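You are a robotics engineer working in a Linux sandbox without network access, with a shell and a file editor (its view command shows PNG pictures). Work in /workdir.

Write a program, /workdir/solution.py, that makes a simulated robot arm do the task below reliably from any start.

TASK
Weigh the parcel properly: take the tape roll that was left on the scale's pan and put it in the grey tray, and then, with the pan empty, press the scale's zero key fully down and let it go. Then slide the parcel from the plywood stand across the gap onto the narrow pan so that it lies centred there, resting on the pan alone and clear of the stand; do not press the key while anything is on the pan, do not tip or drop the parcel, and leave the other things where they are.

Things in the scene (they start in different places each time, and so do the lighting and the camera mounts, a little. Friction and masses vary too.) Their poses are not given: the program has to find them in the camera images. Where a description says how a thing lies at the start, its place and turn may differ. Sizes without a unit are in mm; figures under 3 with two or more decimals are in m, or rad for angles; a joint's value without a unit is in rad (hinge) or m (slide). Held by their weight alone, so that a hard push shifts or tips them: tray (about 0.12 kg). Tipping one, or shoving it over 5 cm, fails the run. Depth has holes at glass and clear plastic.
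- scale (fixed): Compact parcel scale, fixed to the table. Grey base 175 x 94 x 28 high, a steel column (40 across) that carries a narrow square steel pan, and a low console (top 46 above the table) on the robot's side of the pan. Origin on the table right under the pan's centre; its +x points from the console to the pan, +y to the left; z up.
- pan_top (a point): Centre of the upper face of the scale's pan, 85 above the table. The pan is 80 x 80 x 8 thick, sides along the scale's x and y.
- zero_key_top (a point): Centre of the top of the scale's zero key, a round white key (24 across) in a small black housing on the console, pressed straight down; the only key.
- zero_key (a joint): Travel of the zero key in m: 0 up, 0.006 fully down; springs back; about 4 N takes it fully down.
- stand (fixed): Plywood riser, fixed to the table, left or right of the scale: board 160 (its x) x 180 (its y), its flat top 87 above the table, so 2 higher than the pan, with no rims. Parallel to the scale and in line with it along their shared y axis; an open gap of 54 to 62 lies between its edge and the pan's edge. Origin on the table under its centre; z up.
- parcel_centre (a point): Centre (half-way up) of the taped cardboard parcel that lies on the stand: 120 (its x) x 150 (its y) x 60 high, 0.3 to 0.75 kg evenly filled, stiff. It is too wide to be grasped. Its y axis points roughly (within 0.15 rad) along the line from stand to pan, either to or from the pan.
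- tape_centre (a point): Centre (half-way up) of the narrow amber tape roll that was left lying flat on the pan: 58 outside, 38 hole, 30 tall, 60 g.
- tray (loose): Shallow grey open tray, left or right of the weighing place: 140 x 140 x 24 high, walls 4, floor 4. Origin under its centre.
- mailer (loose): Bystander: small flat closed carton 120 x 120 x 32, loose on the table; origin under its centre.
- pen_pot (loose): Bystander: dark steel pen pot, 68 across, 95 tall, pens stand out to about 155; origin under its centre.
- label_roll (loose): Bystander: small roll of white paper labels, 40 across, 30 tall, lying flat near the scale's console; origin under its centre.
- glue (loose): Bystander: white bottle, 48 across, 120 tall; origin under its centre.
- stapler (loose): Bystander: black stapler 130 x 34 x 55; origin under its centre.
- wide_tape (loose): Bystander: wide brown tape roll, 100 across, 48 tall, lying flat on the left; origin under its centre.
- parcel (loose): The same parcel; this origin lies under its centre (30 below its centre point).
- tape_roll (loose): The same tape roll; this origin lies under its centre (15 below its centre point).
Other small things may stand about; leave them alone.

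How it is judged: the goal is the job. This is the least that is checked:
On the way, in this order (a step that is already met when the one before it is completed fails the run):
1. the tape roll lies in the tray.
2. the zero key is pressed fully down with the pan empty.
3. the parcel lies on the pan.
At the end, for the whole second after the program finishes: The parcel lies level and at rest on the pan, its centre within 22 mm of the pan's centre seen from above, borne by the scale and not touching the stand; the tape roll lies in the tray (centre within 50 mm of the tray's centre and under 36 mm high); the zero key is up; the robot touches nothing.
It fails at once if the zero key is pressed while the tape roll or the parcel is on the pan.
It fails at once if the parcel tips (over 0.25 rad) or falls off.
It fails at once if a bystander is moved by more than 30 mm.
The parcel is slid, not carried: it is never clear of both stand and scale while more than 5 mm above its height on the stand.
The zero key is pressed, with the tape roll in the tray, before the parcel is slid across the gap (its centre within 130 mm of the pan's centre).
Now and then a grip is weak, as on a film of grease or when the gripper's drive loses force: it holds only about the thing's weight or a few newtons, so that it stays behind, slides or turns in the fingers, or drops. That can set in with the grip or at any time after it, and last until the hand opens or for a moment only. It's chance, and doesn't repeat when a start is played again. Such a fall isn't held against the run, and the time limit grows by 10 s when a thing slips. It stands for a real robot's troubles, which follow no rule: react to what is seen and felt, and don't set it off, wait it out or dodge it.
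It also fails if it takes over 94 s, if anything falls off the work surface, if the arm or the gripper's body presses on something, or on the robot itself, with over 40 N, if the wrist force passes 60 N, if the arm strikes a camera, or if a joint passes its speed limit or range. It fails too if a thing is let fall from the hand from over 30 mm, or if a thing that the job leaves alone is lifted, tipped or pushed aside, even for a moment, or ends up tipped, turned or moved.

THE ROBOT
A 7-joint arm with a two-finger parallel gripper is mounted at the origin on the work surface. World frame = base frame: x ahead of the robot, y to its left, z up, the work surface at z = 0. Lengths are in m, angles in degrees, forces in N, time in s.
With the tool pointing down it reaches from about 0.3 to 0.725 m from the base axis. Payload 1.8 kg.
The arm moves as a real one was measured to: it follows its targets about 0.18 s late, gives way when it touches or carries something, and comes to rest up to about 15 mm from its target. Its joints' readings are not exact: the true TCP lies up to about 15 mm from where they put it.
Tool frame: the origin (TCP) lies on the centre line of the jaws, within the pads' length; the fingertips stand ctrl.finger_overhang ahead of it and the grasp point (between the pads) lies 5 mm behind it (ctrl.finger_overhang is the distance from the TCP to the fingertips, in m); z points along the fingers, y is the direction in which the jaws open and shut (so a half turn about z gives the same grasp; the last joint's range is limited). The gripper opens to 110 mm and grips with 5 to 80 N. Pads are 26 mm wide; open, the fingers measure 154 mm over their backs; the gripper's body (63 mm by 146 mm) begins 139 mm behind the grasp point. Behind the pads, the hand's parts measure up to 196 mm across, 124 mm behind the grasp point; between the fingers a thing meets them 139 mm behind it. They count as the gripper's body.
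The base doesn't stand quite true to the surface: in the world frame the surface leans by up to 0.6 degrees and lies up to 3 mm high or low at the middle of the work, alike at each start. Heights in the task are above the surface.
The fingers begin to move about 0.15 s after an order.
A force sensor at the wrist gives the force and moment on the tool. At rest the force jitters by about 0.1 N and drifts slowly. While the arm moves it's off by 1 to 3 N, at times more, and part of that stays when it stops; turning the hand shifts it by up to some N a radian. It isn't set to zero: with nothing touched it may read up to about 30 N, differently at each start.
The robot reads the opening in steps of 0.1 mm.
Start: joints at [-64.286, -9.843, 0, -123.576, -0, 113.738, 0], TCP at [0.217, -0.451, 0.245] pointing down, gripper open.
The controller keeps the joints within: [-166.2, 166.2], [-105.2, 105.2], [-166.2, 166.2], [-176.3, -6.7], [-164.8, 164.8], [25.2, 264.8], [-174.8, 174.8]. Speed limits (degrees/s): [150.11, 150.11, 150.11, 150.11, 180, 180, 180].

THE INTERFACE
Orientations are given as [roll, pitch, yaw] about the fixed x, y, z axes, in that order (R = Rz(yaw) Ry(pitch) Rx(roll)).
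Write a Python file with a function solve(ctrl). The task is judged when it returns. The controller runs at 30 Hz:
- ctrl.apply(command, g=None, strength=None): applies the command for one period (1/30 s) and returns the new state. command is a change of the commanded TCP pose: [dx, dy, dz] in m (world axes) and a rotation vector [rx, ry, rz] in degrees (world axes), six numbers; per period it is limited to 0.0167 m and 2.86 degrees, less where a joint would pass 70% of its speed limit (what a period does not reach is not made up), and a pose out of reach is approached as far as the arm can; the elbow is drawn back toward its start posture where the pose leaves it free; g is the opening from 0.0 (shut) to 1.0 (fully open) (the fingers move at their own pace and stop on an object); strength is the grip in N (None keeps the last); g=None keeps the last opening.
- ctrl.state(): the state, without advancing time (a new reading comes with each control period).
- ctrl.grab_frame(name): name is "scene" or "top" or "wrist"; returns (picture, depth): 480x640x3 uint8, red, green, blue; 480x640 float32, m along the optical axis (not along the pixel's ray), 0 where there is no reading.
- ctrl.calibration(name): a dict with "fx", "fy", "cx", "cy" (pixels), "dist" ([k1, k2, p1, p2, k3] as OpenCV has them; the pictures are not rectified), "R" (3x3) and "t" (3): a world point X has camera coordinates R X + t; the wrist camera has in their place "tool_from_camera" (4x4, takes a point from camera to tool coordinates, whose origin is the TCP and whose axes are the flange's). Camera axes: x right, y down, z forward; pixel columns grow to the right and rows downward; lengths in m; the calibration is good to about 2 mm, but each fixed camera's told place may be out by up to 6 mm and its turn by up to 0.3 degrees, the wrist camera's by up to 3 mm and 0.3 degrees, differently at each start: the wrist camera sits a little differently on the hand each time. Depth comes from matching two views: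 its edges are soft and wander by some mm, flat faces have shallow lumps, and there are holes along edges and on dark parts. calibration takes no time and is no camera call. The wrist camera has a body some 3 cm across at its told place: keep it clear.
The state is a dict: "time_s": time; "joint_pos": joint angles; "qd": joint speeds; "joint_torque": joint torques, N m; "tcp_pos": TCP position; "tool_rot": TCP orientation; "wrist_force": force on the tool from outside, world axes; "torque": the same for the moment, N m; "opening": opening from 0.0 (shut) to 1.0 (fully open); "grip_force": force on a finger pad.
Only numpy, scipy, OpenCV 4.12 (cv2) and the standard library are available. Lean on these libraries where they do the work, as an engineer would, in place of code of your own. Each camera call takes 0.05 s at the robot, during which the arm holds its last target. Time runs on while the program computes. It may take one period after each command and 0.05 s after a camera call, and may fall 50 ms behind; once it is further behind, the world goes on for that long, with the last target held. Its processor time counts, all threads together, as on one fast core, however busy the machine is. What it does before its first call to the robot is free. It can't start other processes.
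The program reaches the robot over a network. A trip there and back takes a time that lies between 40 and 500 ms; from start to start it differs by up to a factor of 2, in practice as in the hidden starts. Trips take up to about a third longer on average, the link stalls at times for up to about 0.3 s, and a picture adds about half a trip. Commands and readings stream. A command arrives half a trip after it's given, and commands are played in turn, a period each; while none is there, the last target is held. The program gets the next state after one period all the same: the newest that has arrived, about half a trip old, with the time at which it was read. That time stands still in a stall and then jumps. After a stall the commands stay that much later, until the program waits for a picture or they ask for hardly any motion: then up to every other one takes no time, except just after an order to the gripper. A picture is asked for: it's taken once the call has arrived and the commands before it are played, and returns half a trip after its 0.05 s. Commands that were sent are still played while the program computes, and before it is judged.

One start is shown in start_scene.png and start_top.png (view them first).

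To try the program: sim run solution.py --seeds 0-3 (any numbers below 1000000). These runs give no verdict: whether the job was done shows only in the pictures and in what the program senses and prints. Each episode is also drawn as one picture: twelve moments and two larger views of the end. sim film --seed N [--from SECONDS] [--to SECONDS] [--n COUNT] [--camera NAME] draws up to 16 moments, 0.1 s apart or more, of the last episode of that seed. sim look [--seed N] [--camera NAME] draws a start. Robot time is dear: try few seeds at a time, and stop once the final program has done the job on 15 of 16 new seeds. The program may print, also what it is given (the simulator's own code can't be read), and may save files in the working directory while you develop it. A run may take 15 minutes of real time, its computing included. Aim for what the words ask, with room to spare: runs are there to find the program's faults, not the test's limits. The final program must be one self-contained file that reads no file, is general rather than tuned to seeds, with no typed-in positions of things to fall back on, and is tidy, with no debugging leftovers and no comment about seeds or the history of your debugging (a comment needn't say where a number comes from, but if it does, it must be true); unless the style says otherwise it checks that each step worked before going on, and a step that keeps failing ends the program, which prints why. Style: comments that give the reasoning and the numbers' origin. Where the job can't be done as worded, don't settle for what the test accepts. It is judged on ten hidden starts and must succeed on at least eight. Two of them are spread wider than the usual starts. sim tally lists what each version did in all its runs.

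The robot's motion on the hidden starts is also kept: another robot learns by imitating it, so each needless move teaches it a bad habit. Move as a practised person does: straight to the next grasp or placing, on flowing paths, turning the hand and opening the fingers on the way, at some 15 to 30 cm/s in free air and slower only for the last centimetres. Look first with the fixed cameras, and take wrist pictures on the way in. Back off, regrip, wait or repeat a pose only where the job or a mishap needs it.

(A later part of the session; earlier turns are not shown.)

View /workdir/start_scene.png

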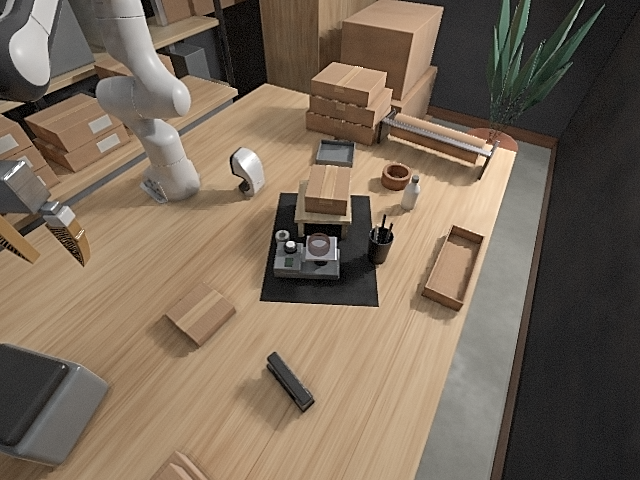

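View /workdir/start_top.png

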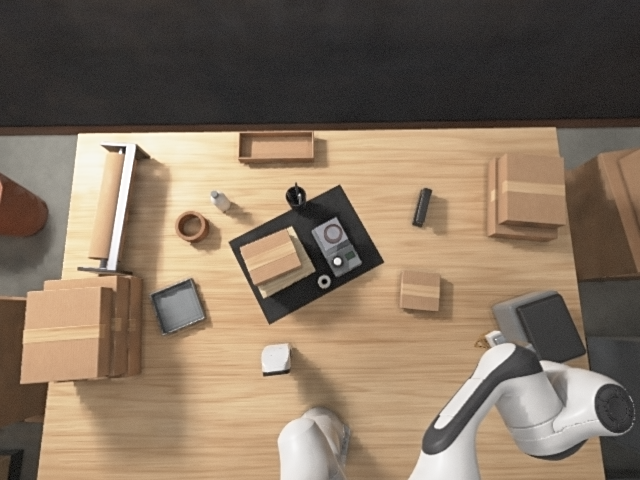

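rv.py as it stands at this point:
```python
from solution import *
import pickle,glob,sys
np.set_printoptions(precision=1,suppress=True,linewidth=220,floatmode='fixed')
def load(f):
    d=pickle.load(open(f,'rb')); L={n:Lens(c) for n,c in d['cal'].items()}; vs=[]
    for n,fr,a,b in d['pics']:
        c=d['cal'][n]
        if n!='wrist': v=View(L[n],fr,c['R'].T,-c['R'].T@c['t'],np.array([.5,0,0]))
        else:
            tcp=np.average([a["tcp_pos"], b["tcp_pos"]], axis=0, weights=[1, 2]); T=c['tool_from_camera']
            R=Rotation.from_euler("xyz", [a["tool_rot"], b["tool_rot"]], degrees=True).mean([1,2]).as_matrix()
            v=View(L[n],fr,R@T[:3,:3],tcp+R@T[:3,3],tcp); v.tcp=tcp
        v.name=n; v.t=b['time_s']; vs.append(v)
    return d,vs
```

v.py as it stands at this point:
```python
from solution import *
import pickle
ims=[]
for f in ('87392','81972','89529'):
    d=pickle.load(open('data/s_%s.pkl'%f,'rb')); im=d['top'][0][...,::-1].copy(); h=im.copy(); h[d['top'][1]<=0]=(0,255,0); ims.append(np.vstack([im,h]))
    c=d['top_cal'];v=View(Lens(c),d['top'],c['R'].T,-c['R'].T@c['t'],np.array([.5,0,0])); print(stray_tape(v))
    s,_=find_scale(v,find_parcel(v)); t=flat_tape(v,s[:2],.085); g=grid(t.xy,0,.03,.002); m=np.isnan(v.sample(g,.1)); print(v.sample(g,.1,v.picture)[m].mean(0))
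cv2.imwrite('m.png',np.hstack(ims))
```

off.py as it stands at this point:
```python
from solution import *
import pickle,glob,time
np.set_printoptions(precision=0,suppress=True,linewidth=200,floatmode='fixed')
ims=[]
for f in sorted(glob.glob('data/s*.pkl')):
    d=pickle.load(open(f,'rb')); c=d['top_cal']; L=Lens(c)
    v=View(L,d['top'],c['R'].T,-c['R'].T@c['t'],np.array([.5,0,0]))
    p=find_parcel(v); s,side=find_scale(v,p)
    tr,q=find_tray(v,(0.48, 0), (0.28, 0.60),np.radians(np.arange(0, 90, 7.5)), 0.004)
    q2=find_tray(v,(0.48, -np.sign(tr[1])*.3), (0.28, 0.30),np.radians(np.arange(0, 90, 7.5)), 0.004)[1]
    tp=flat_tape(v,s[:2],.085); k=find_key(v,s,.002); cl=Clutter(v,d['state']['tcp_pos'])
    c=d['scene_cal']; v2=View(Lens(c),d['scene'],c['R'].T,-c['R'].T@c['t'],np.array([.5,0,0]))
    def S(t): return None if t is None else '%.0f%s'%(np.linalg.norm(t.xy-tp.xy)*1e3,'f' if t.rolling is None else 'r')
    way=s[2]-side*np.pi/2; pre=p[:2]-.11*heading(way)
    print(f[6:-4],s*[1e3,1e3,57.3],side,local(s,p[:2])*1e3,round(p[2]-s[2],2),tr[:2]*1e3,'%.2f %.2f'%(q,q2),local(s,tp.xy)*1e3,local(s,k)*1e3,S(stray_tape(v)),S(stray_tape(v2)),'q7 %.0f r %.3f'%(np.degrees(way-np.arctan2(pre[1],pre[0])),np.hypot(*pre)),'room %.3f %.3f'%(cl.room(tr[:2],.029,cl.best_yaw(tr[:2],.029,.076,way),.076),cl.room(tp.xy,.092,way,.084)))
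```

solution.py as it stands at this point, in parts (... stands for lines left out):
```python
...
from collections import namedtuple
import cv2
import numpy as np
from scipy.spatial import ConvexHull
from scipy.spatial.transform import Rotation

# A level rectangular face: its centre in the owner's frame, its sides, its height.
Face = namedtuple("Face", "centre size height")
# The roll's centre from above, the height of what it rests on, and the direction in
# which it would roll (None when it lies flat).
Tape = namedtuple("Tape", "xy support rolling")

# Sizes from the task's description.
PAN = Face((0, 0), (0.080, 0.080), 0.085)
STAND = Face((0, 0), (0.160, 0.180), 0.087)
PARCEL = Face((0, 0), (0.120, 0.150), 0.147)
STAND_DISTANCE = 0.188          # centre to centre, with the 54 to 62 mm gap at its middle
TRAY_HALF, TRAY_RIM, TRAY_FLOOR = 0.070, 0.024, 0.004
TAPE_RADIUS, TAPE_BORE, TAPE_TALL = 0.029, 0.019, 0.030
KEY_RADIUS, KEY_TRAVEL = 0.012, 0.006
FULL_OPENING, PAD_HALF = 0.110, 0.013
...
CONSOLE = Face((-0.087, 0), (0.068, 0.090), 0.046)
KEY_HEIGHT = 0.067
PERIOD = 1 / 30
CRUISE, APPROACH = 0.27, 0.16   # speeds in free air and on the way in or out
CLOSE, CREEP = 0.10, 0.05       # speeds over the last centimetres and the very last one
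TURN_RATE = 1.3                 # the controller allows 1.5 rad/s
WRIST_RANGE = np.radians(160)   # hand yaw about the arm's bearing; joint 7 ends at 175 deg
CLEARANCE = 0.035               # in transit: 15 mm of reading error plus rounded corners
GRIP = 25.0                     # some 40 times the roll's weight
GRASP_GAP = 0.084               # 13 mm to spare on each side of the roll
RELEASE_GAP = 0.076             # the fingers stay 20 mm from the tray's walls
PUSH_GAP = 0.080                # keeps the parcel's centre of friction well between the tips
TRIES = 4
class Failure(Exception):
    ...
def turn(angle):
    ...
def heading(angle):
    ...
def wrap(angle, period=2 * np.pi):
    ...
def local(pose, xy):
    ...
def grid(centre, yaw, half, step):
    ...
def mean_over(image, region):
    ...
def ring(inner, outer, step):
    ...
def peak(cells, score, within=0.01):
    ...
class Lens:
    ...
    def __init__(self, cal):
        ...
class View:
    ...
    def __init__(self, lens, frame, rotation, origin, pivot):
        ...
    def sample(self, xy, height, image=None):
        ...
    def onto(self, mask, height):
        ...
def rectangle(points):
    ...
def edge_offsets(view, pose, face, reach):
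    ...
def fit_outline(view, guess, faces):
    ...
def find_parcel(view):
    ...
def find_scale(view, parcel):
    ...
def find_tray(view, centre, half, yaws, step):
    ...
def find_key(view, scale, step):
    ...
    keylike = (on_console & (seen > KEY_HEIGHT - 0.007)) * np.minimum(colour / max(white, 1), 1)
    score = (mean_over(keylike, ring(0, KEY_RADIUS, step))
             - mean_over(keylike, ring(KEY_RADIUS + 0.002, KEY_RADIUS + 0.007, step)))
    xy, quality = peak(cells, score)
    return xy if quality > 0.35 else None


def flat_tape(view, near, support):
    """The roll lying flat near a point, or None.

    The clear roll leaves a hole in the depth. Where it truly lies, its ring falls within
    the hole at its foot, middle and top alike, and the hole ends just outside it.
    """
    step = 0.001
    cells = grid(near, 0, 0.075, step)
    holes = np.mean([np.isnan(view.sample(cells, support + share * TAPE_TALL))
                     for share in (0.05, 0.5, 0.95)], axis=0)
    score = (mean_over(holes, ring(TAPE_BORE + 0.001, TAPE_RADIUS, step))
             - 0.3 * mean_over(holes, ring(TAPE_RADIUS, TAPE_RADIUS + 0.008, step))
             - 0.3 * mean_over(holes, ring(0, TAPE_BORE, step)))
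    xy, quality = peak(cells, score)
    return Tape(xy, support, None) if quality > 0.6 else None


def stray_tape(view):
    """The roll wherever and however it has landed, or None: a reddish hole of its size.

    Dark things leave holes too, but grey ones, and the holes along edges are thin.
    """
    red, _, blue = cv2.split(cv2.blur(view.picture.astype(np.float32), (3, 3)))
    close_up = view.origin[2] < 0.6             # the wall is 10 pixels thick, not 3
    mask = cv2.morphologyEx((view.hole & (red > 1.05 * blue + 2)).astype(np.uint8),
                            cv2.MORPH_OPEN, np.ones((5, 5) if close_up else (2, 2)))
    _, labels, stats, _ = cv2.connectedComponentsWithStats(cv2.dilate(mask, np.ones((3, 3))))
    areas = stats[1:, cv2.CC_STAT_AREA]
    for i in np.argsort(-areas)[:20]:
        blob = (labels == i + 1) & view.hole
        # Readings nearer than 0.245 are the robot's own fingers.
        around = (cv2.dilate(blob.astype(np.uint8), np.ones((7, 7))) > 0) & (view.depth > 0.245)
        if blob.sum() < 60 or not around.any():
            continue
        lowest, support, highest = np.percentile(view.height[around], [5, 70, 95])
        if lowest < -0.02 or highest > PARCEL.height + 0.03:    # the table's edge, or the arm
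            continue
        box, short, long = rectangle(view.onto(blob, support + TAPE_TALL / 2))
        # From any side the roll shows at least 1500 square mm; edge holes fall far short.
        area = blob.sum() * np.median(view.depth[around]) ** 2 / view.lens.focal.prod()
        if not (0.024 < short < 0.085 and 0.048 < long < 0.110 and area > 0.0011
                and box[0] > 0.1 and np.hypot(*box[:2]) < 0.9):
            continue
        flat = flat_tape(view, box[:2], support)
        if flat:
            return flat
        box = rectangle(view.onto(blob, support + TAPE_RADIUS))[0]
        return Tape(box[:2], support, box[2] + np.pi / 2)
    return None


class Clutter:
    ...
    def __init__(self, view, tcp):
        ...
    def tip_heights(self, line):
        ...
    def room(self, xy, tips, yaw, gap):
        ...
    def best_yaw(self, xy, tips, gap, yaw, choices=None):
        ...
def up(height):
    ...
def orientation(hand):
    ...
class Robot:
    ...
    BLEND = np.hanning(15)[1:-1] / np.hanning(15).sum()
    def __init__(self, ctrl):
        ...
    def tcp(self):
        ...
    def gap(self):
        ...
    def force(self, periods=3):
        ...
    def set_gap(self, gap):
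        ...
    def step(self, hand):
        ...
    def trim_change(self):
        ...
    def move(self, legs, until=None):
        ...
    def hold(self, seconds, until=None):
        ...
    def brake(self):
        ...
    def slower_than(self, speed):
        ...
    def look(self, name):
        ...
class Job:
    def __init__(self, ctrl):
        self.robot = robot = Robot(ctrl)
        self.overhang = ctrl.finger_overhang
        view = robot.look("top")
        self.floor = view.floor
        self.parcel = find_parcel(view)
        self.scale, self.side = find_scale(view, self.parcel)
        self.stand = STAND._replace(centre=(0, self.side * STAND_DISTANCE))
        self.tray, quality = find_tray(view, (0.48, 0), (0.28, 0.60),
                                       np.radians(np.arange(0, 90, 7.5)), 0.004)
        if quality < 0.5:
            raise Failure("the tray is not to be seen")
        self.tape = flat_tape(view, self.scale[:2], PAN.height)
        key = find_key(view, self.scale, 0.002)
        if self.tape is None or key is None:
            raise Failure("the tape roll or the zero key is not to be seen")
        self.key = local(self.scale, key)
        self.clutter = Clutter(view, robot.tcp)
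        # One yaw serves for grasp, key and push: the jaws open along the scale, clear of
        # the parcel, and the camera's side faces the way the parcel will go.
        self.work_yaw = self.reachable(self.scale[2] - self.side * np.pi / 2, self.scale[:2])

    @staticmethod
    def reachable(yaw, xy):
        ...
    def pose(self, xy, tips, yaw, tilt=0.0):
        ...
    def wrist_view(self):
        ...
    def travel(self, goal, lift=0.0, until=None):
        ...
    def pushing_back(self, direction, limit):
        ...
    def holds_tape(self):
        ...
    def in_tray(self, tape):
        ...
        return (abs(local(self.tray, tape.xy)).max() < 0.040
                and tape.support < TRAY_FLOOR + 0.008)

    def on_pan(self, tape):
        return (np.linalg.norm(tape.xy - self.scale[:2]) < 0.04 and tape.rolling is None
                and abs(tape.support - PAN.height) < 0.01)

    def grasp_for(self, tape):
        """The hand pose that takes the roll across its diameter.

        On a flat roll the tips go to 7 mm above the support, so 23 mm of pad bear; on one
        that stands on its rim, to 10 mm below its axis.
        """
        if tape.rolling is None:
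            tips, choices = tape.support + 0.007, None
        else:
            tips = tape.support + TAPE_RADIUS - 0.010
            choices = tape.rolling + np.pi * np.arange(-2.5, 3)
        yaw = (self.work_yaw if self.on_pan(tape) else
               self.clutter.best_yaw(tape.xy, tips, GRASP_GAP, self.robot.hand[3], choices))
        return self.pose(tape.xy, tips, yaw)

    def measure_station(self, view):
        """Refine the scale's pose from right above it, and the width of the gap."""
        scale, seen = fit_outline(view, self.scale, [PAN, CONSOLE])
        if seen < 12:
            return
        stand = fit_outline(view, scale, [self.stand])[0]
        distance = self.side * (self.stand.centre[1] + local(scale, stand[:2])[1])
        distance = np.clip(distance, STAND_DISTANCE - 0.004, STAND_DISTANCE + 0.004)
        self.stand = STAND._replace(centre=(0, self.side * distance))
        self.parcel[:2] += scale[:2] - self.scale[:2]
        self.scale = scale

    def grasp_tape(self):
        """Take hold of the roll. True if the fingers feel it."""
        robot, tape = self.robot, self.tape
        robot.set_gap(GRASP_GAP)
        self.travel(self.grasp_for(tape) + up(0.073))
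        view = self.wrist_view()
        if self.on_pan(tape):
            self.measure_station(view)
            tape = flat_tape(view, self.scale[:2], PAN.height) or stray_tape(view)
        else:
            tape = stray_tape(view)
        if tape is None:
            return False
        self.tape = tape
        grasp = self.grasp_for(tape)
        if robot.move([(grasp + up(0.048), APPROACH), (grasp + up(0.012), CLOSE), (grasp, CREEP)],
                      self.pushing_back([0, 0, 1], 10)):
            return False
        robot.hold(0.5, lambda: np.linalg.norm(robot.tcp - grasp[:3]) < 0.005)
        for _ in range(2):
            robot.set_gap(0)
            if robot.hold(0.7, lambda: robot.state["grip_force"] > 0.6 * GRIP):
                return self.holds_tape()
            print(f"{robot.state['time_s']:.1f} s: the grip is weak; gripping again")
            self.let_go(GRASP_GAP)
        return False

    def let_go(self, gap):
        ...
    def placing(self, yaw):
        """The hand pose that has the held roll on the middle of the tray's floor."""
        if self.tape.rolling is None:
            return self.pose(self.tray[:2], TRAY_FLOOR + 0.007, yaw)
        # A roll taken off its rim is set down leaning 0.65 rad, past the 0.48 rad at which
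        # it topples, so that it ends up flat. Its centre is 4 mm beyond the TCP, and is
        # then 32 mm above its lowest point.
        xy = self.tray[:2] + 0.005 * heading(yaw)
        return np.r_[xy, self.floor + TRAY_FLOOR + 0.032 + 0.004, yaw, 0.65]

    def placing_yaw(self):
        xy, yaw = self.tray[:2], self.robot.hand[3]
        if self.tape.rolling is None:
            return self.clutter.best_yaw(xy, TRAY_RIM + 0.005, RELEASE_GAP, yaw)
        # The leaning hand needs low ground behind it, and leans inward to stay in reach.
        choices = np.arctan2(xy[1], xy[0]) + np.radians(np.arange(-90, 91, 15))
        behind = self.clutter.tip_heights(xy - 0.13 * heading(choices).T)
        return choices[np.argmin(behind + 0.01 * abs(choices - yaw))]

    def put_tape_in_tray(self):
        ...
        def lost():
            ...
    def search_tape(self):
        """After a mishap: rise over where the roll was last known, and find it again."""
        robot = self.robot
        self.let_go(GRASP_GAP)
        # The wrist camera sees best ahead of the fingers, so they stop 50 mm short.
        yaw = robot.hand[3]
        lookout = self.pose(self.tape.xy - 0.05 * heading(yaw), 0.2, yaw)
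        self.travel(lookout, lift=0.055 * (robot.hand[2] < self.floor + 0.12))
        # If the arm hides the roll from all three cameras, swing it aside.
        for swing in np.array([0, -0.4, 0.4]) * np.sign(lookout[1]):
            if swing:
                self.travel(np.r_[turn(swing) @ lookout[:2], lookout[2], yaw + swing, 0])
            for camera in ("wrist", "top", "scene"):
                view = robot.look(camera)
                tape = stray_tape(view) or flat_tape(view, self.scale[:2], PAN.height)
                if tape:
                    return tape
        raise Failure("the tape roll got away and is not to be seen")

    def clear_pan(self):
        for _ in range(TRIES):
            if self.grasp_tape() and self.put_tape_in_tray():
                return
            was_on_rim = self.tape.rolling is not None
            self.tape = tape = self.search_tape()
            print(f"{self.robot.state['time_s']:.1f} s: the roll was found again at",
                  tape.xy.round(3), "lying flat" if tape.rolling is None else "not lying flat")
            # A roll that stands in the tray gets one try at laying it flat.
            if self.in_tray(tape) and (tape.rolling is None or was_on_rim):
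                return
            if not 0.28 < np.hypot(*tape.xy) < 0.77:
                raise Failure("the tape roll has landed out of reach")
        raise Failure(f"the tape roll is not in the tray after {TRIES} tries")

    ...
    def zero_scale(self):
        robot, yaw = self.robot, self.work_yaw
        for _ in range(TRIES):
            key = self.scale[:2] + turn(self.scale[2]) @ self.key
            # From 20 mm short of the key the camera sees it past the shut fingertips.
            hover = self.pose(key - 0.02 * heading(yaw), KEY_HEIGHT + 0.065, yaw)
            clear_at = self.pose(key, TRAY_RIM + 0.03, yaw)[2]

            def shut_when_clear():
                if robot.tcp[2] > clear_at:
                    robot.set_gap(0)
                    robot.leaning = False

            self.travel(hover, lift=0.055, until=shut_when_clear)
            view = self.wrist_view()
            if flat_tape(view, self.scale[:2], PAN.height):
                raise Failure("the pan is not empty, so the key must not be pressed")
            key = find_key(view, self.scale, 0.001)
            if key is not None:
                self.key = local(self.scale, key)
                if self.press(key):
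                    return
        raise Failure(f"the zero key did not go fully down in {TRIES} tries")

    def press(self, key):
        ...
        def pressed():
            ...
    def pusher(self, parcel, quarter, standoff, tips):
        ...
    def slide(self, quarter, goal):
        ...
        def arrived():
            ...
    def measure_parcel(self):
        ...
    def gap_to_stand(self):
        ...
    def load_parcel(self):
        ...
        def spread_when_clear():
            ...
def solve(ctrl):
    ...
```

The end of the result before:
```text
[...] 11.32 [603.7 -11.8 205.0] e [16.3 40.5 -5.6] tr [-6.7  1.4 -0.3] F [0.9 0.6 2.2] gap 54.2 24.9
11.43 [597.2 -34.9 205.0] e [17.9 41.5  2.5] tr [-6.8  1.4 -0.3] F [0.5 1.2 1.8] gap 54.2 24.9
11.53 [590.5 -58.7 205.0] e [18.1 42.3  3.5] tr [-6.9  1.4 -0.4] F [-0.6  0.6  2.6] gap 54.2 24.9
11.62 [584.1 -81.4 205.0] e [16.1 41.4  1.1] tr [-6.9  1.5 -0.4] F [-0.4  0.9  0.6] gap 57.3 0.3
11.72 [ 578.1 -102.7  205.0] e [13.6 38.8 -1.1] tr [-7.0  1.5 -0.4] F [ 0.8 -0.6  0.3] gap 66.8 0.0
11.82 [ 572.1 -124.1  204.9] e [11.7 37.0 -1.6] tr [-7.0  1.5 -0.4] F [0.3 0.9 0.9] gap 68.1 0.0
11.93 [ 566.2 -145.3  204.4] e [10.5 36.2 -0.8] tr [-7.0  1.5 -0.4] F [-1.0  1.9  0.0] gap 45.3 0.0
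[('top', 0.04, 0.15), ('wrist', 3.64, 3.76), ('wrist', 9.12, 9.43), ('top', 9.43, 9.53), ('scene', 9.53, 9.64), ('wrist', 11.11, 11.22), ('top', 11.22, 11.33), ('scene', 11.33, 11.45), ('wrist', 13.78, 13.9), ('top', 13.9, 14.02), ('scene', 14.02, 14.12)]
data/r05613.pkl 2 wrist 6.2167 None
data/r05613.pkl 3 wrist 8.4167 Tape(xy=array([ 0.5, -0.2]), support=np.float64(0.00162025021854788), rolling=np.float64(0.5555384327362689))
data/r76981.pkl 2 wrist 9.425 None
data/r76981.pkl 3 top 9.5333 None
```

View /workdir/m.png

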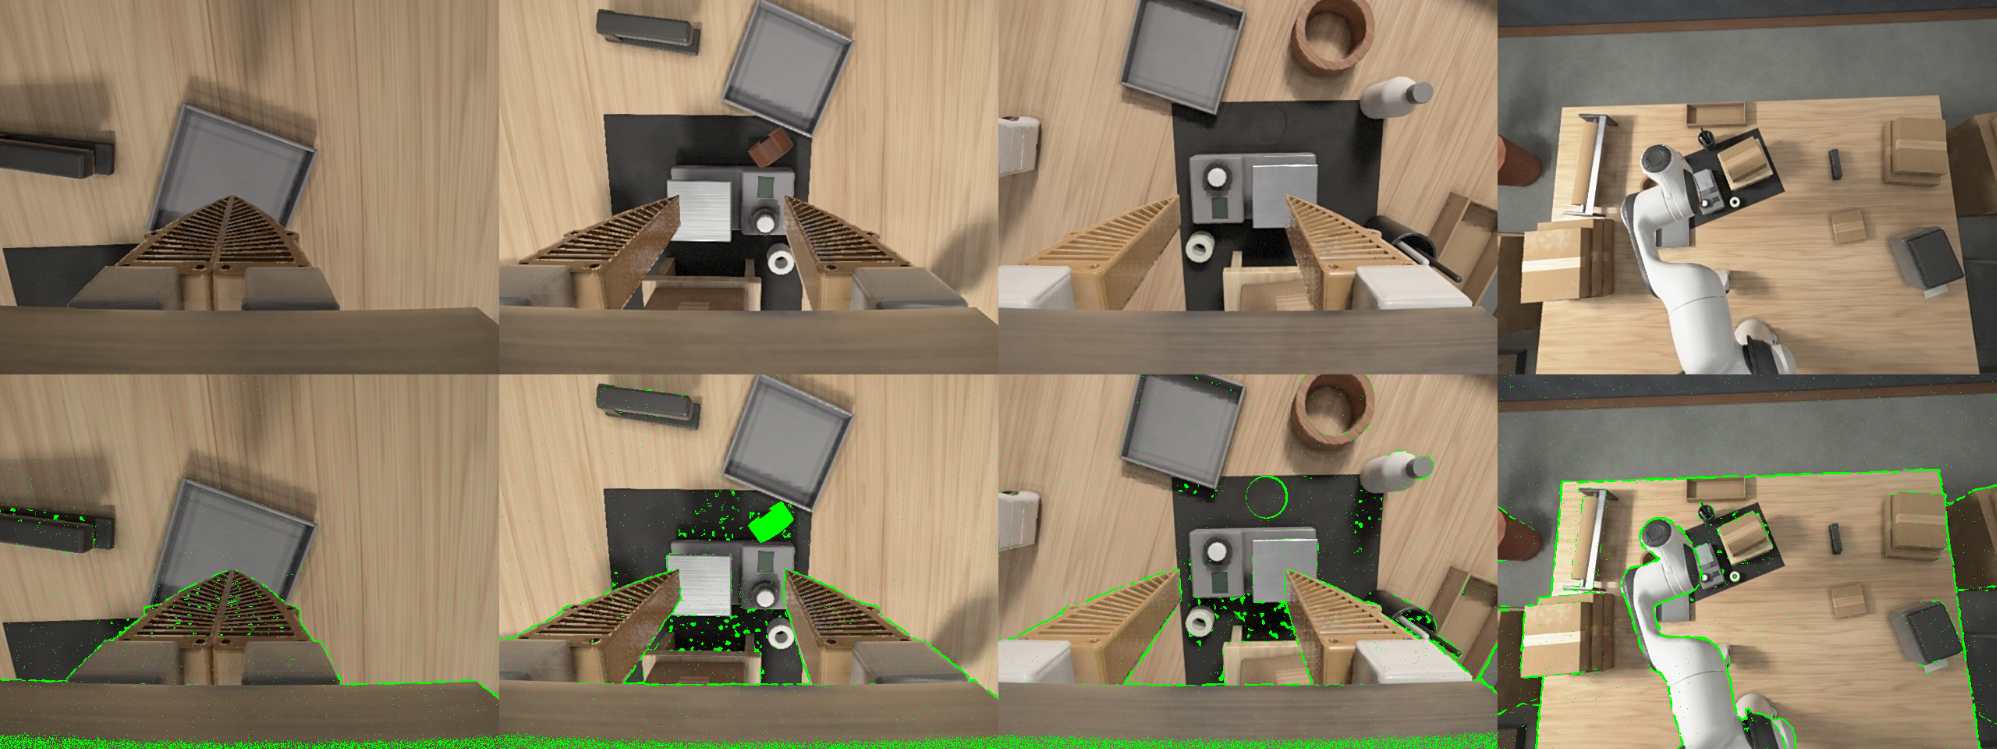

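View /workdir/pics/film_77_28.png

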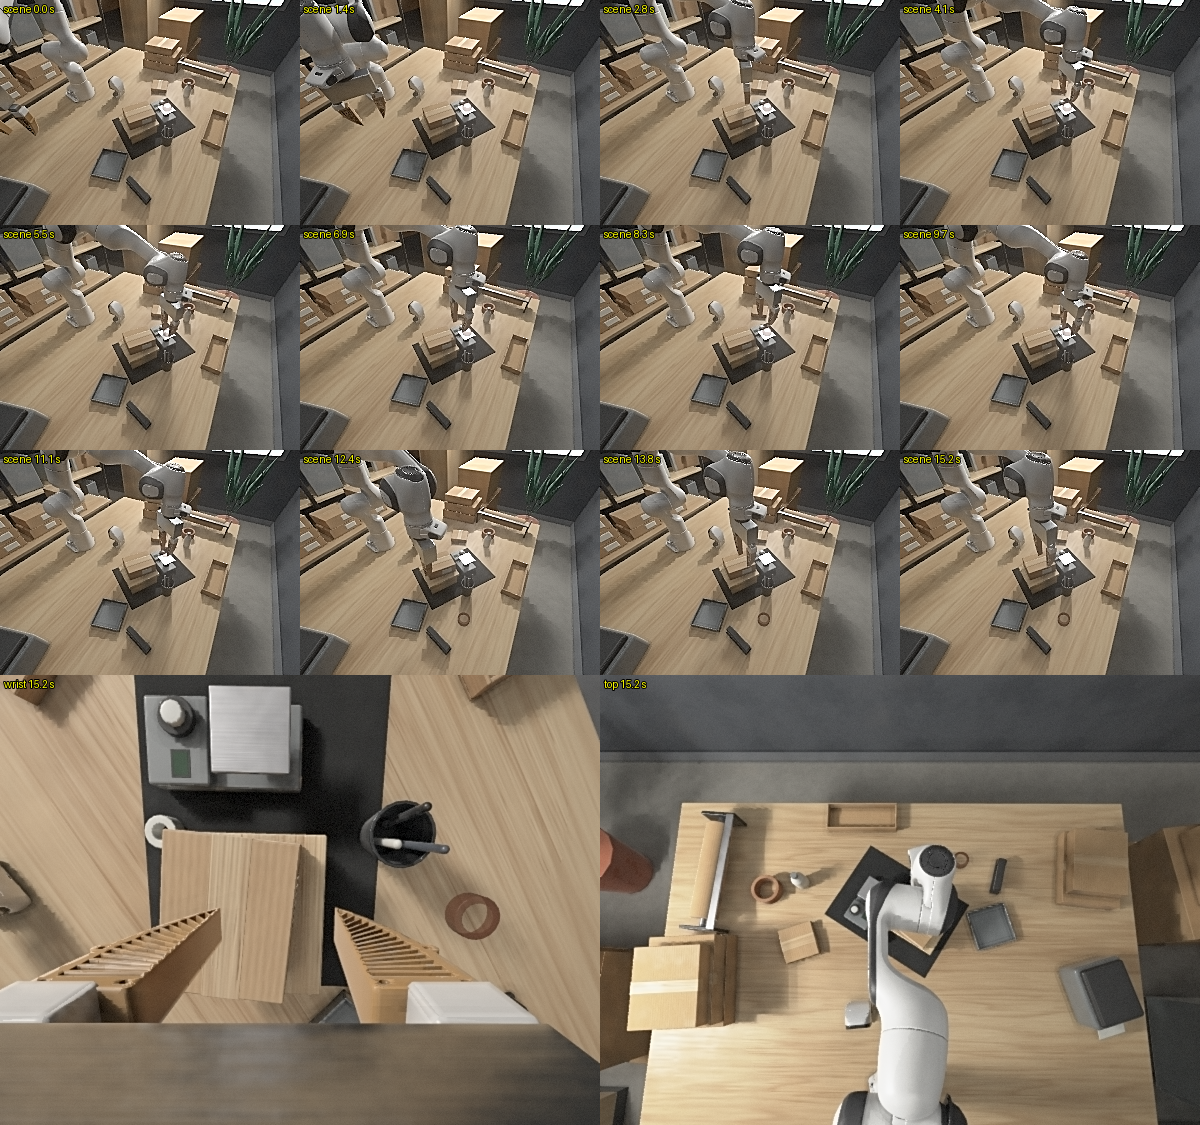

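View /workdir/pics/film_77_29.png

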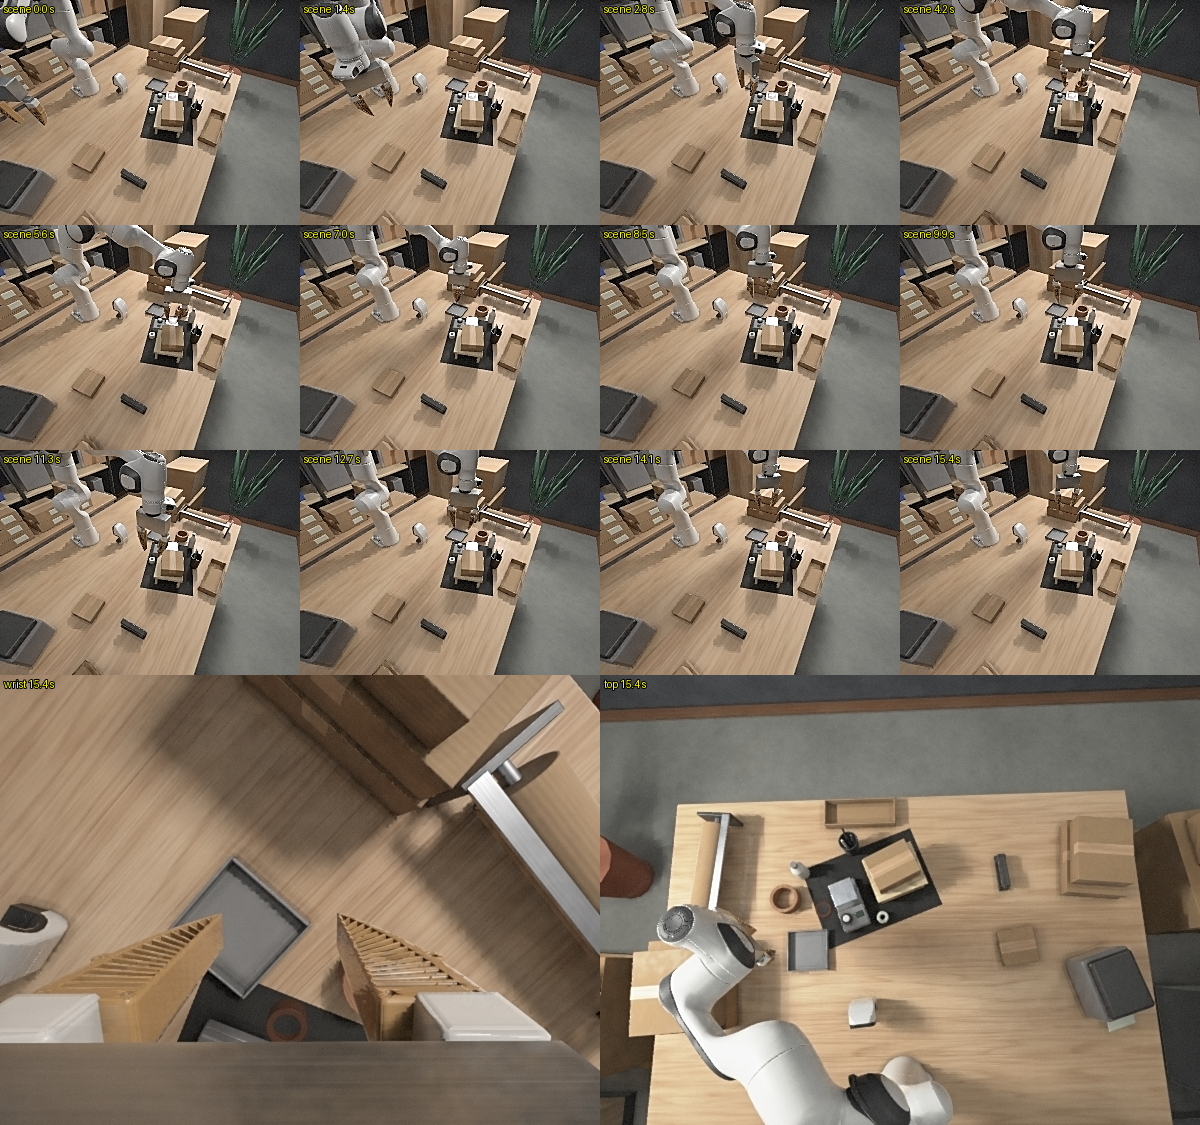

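```bash
cd /workdir; cat > v.py <<'E'
from rv import *
def wall(view,near,support,half=.075,step=.001):
    cells=grid(near,0,half,step)
    hole=cv2.dilate(view.hole.astype(np.uint8),np.ones((2,2))) if 0 else view.hole.astype(np.uint8)
    holes=np.mean([np.isnan(view.sample(cells,support+s*TAPE_TALL)) for s in (.15,.5,.9)],0)
    sc=mean_over(holes,ring(.0275,.029,step))-.5*mean_over(holes,ring(.031,.038,step))-.5*mean_over(holes,ring(0,.019,step))
    return peak(cells,sc)
for f,i,near,sup in (('76981',2,(.57,.3),0),('76981',5,(.57,.3),0),('76981',8,(.57,.3),0),('76981',9,(.57,.3),0),('76981',1,(.6,.2),.085),('76981',0,(.6,.2),.085),('05613',3,(.49,-.19),0),('69070',2,(.477,.24),0),('48919',2,(.456,-.429),.004)):
    d,vs=load('data/r%s.pkl'%f); v=vs[i]
    xy,q=wall(v,near,sup,.15); t=flat_tape(v,xy,sup); print(f,i,v.name,xy*1e3,q,t and t.xy*1e3)
    g=grid(xy,0,.04,.0005); r=np.linalg.norm(g-xy,axis=2)
    for h in (.003,.015,.028):
        m=np.isnan(v.sample(g,sup+h)); print('   ',np.array([m[abs(r-k*1e-3)<.0005].mean() for k in range(17,35)]))
E
python3 v.py
```

```text
76981 2 wrist [572.0 264.0] 0.5746424 None
    [0.0 0.0 0.0 0.0 0.0 0.0 0.0 0.0 0.0 0.0 0.0 0.1 0.7 0.7 0.4 0.1 0.0 0.0]
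    [0.0 0.0 0.0 0.0 0.0 0.0 0.0 0.0 0.0 0.0 0.1 0.6 0.9 0.4 0.0 0.0 0.0 0.0]
    [0.0 0.0 0.0 0.0 0.0 0.0 0.0 0.0 0.0 0.3 0.5 0.8 0.4 0.0 0.0 0.0 0.0 0.0]
76981 5 wrist [665.5 178.4] 0.038512025 None
    [0.0 0.0 0.0 0.0 0.0 0.0 0.0 0.0 0.0 0.1 0.1 0.1 0.1 0.1 0.0 0.0 0.0 0.1]
    [0.0 0.0 0.0 0.0 0.0 0.0 0.0 0.0 0.0 0.0 0.0 0.0 0.0 0.1 0.1 0.1 0.1 0.0]
    [0.0 0.0 0.0 0.0 0.0 0.0 0.0 0.0 0.0 0.0 0.0 0.0 0.0 0.0 0.0 0.0 0.0 0.0]
76981 8 wrist [575.0 267.0] 0.62541825 None
    [0.3 0.3 0.4 0.4 0.4 0.4 0.5 0.5 0.5 0.5 0.5 0.6 0.8 0.5 0.4 0.4 0.3 0.3]
    [0.0 0.0 0.0 0.0 0.2 0.4 0.6 0.7 0.7 0.8 0.8 0.8 0.8 0.6 0.6 0.5 0.4 0.3]
    [0.2 0.2 0.2 0.2 0.2 0.2 0.3 0.3 0.3 0.3 0.4 0.6 0.6 0.5 0.4 0.4 0.3 0.3]
76981 9 top [564.0 269.0] 0.6687621 None
    [0.0 0.0 0.0 0.0 0.0 0.1 0.2 0.3 0.3 0.4 0.5 0.7 0.7 0.5 0.4 0.3 0.2 0.2]
    [0.0 0.0 0.0 0.0 0.0 0.0 0.0 0.1 0.3 0.6 0.8 0.9 0.9 0.7 0.5 0.2 0.1 0.0]
    [0.0 0.0 0.0 0.1 0.2 0.3 0.3 0.4 0.4 0.5 0.5 0.5 0.4 0.4 0.4 0.3 0.3 0.2]
76981 1 wrist [624.5 176.0] 0.8306173 [624.9 174.8]
    [0.3 0.4 0.4 0.5 0.5 0.6 0.6 0.7 0.7 0.8 0.9 1.0 0.9 0.6 0.5 0.4 0.4 0.3]
    [0.1 0.3 0.4 0.5 0.6 0.7 0.9 1.0 1.0 1.0 1.0 1.0 1.0 0.8 0.5 0.3 0.1 0.1]
    [0.0 0.0 0.3 0.9 1.0 1.0 1.0 1.0 1.0 1.0 1.0 0.9 0.5 0.4 0.3 0.2 0.2 0.1]
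76981 0 top [615.0 183.5] 0.7742311 [615.8 184.7]
    [0.4 0.5 0.5 0.6 0.6 0.7 0.7 0.7 0.8 0.9 0.9 0.9 0.8 0.6 0.4 0.4 0.3 0.3]
    [0.3 0.4 0.5 0.6 0.7 0.8 0.9 1.0 1.0 1.0 1.0 1.0 0.9 0.8 0.6 0.3 0.1 0.0]
    [0.0 0.1 0.4 0.8 1.0 1.0 1.0 1.0 1.0 1.0 1.0 0.8 0.6 0.4 0.3 0.3 0.3 0.3]
05613 3 wrist [ 500.4 -221.8] 0.16756219 None
    [0.0 0.1 0.1 0.1 0.2 0.2 0.2 0.3 0.3 0.3 0.3 0.3 0.3 0.3 0.3 0.3 0.3 0.3]
    [0.1 0.1 0.1 0.2 0.2 0.2 0.3 0.3 0.3 0.3 0.3 0.3 0.3 0.3 0.3 0.3 0.3 0.3]
    [0.1 0.1 0.2 0.2 0.2 0.3 0.3 0.3 0.3 0.3 0.3 0.3 0.3 0.3 0.3 0.3 0.3 0.3]
69070 2 wrist [477.5 240.0] 0.90458286 [476.5 240.0]
    [0.2 0.3 0.4 0.5 0.6 0.6 0.7 0.8 0.9 1.0 1.0 1.0 0.9 0.6 0.5 0.4 0.3 0.2]
    [0.0 0.1 0.4 0.5 0.6 0.8 1.0 1.0 1.0 1.0 1.0 1.0 1.0 0.7 0.3 0.1 0.0 0.0]
    [0.0 0.0 0.1 0.9 1.0 1.0 1.0 1.0 1.0 1.0 1.0 1.0 0.6 0.3 0.2 0.1 0.0 0.0]
48919 2 wrist [ 459.0 -427.5] 0.7045588 [ 459.7 -427.2]
    [0.3 0.4 0.4 0.5 0.5 0.6 0.6 0.7 0.7 0.7 0.7 0.8 0.7 0.4 0.3 0.3 0.2 0.2]
    [0.1 0.3 0.4 0.5 0.6 0.6 0.7 0.8 0.8 0.8 0.8 0.8 0.7 0.5 0.2 0.2 0.1 0.0]
    [0.0 0.0 0.1 0.7 0.8 0.8 0.8 0.8 0.8 0.8 0.8 0.7 0.5 0.3 0.2 0.1 0.0 0.0]
```

```bash
cd /workdir; cat ed.py - > e1.py <<'E'
between('''def flat_tape''','''def stray_tape''','''def flat_tape(view, near, support, half=0.075):
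    """The roll lying flat within `half` of a point, or None.

    The clear roll leaves a hole in the depth, though at times only its outer wall does.
    Where it truly lies, that wall falls within the hole at its foot, middle and top alike,
    with little hole just outside it or in its bore.
    """
    step = 0.001
    cells = grid(near, 0, half, step)
    holes = np.mean([np.isnan(view.sample(cells, support + share * TAPE_TALL))
                     for share in (0.15, 0.5, 0.9)], axis=0)
    score = (mean_over(holes, ring(TAPE_RADIUS - 0.0015, TAPE_RADIUS, step))
             - 0.5 * mean_over(holes, ring(TAPE_RADIUS + 0.002, TAPE_RADIUS + 0.009, step))
             - 0.5 * mean_over(holes, ring(0, TAPE_BORE, step)))
    xy, quality = peak(cells, score)
    return Tape(xy, support, None) if quality > 0.42 else None


''')
rep('''
# Sizes from''','''# A way to hold the roll: the hand's yaw, the height of the tips above the roll's
# support, the gap to come in with, and whether the hand can lean to lay the roll flat.
Grasp = namedtuple("Grasp", "yaw tips gap topples")

# Sizes from''')
between('''    def grasp_for''','''    def measure_station''','''    def plan_grasp(self, tape):
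        def roomiest(tips, gap, choices=None):
            return self.clutter.best_yaw(tape.xy, tape.support + tips, gap,
                                         self.robot.hand[3], choices)

        # Flat: the tips go to 7 mm above the support, so that 23 mm of pad bear.
        if tape.rolling is None:
            yaw = self.work_yaw if self.on_pan(tape) else roomiest(0.007, GRASP_GAP)
            return Grasp(yaw, 0.007, GRASP_GAP, False)
        # On its rim: across its diameter, with the tips 10 mm below its axis.
        tips = TAPE_RADIUS - 0.010
        yaw = roomiest(tips, GRASP_GAP, tape.rolling + np.pi * np.arange(-2.5, 3))
        if self.clutter.room(tape.xy, tape.support + tips, yaw, GRASP_GAP) > 0.008:
            return Grasp(yaw, tips, GRASP_GAP, True)
        # Hemmed in: by its faces, high up. It can be laid flat from the tray afterwards.
        tips, gap = 2 * TAPE_RADIUS - 0.020, TAPE_TALL + 0.024
        return Grasp(roomiest(tips, gap, tape.rolling + np.pi * np.arange(-3, 4)), tips, gap, False)

''')
between('''        robot.set_gap(GRASP_GAP)
        self.travel(self.grasp_for''','''        if robot.move([(grasp''','''        plan = self.plan_grasp(tape)
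        robot.set_gap(GRASP_GAP)
        self.travel(self.pose(tape.xy, tape.support + plan.tips + 0.073, plan.yaw))
        view = self.wrist_view()
        if self.on_pan(tape):
            self.measure_station(view)
            tape = flat_tape(view, self.scale[:2], PAN.height) or stray_tape(view)
        else:
            tape = stray_tape(view) or flat_tape(view, tape.xy, tape.support)
        if tape is None:
            return False
        self.tape, self.grasp = tape, self.plan_grasp(tape)
        robot.set_gap(self.grasp.gap)
        grasp = self.pose(tape.xy, tape.support + self.grasp.tips, self.grasp.yaw)
''')
rep('''            self.let_go(GRASP_GAP)
        return False''','''            self.let_go(self.grasp.gap)
        return False''')
rep('''        if self.tape.rolling is None:
            return self.pose(self.tray[:2], TRAY_FLOOR + 0.007, yaw)''','''        if not self.grasp.topples:
            return self.pose(self.tray[:2], TRAY_FLOOR + self.grasp.tips, yaw)''')
rep('''        if self.tape.rolling is None:
            return self.clutter.best_yaw(xy''','''        if not self.grasp.topples:
            return self.clutter.best_yaw(xy''')
rep('''                tape = stray_tape(view) or flat_tape(view, self.scale[:2], PAN.height)
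''','''                # On the bright pan and the black mat its colour may not show.
                tape = (stray_tape(view) or flat_tape(view, self.scale[:2], PAN.height)
                        or flat_tape(view, self.scale[:2], 0, half=0.3))
''')
rep('''            was_on_rim = self.tape.rolling is not None
''','')
rep("(tape.rolling is None or was_on_rim)","(tape.rolling is None or self.grasp.topples)")
rep("        self.key = local(self.scale, key)\n        self.clutter = Clutter(view, robot.tcp)\n","        self.key = local(self.scale, key)\n        self.clutter = Clutter(view, robot.tcp)\n")
rep("self.scale[2] - self.side * np.pi / 2, self.scale[:2])\n","self.scale[2] - self.side * np.pi / 2, self.scale[:2])\n        self.grasp = self.plan_grasp(self.tape)\n")
rep("< 0.77:","< 0.78:")
rep('''        """After a mishap: rise over where the roll was last known, and find it again."""
        robot = self.robot
        self.let_go(GRASP_GAP)
''','''        """After a mishap: rise over where the roll was last known, and find it again."""
        robot = self.robot
        self.let_go(self.grasp.gap)
''')
open('solution.py','w').write(s)
E
python3 e1.py
cat > v.py <<'E'
from rv import *
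import solution
Q=[]
_p=solution.peak
def pk(c,s,within=.01):
    r=_p(c,s,within); Q.append(r[1]); return r
solution.peak=pk
for f in sorted(glob.glob('old/r*.pkl')):
    d,vs=load(f); p=find_parcel(vs[0]); s,side=find_scale(vs[0],p); tr,q=find_tray(vs[0],(0.48, 0), (0.28, 0.60),np.radians(np.arange(0, 90, 7.5)), 0.004)
    Q.clear(); flat_tape(vs[0],s[:2],.085); flat_tape(vs[1],s[:2],.085); flat_tape(vs[3],tr[:2],.004); flat_tape(vs[4],s[:2],.085); flat_tape(vs[4],s[:2],0,.3);flat_tape(vs[0],s[:2],0,.3);flat_tape(vs[5],s[:2],0,.3); find_key(vs[0],s,.002); find_key(vs[4],s,.001)
    print(f,side,' '.join('%.2f'%q for q in Q))
m=[]
for f in sorted(glob.glob('data/s*.pkl')):
    d=pickle.load(open(f,'rb')); c=d['top_cal']; v=View(Lens(c),d['top'],c['R'].T,-c['R'].T@c['t'],np.array([.5,0,0]))
    Q.clear();s,side=find_scale(v,find_parcel(v)); flat_tape(v,s[:2],.085); find_key(v,s,.002); m.append(list(Q))
print(np.min(m,0).tolist())
E
python3 v.py; cat solution.py rec_tail.py hook.py > drop.py; rm data/r*.pkl; sim run drop.py --seeds 26,29,31,32,33,34
```

```text
old/r02272.pkl -1.0 0.81 0.85 0.84 0.07 0.10 0.85 0.12 0.79 0.88
old/r10227.pkl -1.0 0.75 0.87 0.84 0.07 0.70 0.82 0.15 0.76 0.93
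old/r20330.pkl -1.0 0.78 0.89 0.84 0.07 0.13 0.82 0.18 0.85 0.92
old/r24901.pkl -1.0 0.79 0.84 0.85 0.09 0.82 0.83 0.14 0.80 0.93
old/r30313.pkl -1.0 0.80 0.85 0.83 0.07 0.14 0.80 0.12 0.75 0.91
old/r42084.pkl 1.0 0.84 0.87 0.84 0.08 0.12 0.87 0.09 0.69 0.92
old/r42954.pkl -1.0 0.81 0.86 0.83 0.10 0.16 0.85 0.14 0.80 0.92
old/r73251.pkl 1.0 0.71 0.84 0.82 0.08 0.11 0.74 0.10 0.73 0.91
old/r74591.pkl 1.0 0.82 0.85 0.83 0.08 0.12 0.86 0.15 0.83 0.92
old/r75232.pkl -1.0 0.75 0.89 0.82 0.08 0.11 0.77 0.12 0.81 0.90
old/r76485.pkl 1.0 0.83 0.86 0.80 0.10 0.14 0.83 0.12 0.80 0.91
old/r76951.pkl 1.0 0.84 0.86 0.82 0.09 0.13 0.86 0.15 0.81 0.92
old/r84568.pkl -1.0 0.78 0.85 0.84 0.07 0.21 0.85 0.14 0.77 0.91
old/r86812.pkl -1.0 0.73 0.85 0.87 0.07 0.12 0.75 0.12 0.79 0.91
[0.5151932239532471, 0.7289667725563049, 0.6356796026229858]
seed 26: ran (38.76 s, 0.35 s of it while the program computed)
  peaks (forces smoothed over 0.04 s; joint_speed as a share of its limit): {'wrist_N': 19.86, 'joint_speed': 0.7}
  printed:
    DROP 5.2667 [ 0.58055686 -0.17012357  0.14208784]
    8.4 s: the roll was found again at [ 0.492 -0.189] not lying flat
    16.3 s: the roll was found again at [ 0.466 -0.298] not lying flat
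    25.1 s: the roll was found again at [ 0.451 -0.272] lying flat
    28.5 s: key gave 10 mm, stop felt
    37.4 s: parcel off the pan's centre by [ 3.5 -7.1] mm
    Done: roll in the tray, scale zeroed, parcel on the pan.
    data/r05613.pkl trip 0.055533333333333317
seed 29: ran (40.57 s, 0.38 s of it while the program computed)
  peaks (forces smoothed over 0.04 s; joint_speed as a share of its limit): {'wrist_N': 36.83, 'joint_speed': 0.61}
  printed:
    DROP 6.1333 [0.59544062 0.21065009 0.13952904]
    9.5 s: the roll was found again at [0.59  0.257] not lying flat
    18.1 s: the roll was found again at [0.421 0.317] not lying flat
    26.4 s: the roll was found again at [0.419 0.335] lying flat
    31.1 s: key gave 8 mm, stop felt
    39.2 s: parcel off the pan's centre by [0.1 0.8] mm
    Done: roll in the tray, scale zeroed, parcel on the pan.
    data/r76981.pkl trip 0.04
seed 31: ran (28.57 s, 0.16 s of it while the program computed)
  peaks (forces smoothed over 0.04 s; joint_speed as a share of its limit): {'wrist_N': 12.84, 'joint_speed': 0.34}
  printed:
    DROP 5.4083 [0.6238467  0.00701804 0.11389226]
    8.3 s: the roll was found again at [0.622 0.033] lying flat
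    19.5 s: key gave 8 mm, stop felt
    27.2 s: parcel off the pan's centre by [3.8 0.2] mm
    Done: roll in the tray, scale zeroed, parcel on the pan.
    data/r11462.pkl trip 0.055533333333333317
seed 32: ran (36.88 s, 0.23 s of it while the program computed)
  peaks (forces smoothed over 0.04 s; joint_speed as a share of its limit): {'wrist_N': 14.86, 'joint_speed': 0.4}
  printed:
    DROP 6.25 [0.43663547 0.13917048 0.20270964]
    9.1 s: the roll was found again at [0.398 0.1  ] lying flat
    16.2 s: the roll was found again at [0.389 0.118] lying flat
    27.1 s: key gave 8 mm, stop felt
    35.5 s: parcel off the pan's centre by [ 0.  -1.7] mm
    Done: roll in the tray, scale zeroed, parcel on the pan.
    data/r09148.pkl trip 0.055533333333332276
seed 33: ran (29.9 s, 0.15 s of it while the program computed)
  peaks (forces smoothed over 0.04 s; joint_speed as a share of its limit): {'wrist_N': 12.48, 'joint_speed': 0.29}
  printed:
    DROP 6.4417 [0.48304796 0.23746298 0.13013836]
    10.3 s: the roll was found again at [0.436 0.33 ] lying flat
    20.8 s: key gave 8 mm, stop felt
    28.6 s: parcel off the pan's centre by [ 1.1 -2.5] mm
    Done: roll in the tray, scale zeroed, parcel on the pan.
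    data/r15242.pkl trip 0.06106666666666693
seed 34: ran (14.28 s, 1.22 s of it while the program computed)
  peaks (forces smoothed over 0.04 s; joint_speed as a share of its limit): {'wrist_N': 2.32, 'joint_speed': 0.29}
  printed:
    DROP 5.1 [ 0.52156779 -0.08772259  0.17000683]
    Stopped: the tape roll got away and is not to be seen
    data/r49687.pkl trip 0.04
seed 26 drawn, picture: /workdir/pics/film_83_26.png
seed 29 drawn, picture: /workdir/pics/film_83_29.png
seed 31 drawn, picture: /workdir/pics/film_83_31.png
seed 32 drawn, picture: /workdir/pics/film_83_32.png
seed 33 drawn, picture: /workdir/pics/film_83_33.png
seed 34 drawn, picture: /workdir/pics/film_83_34.png
6 run
```

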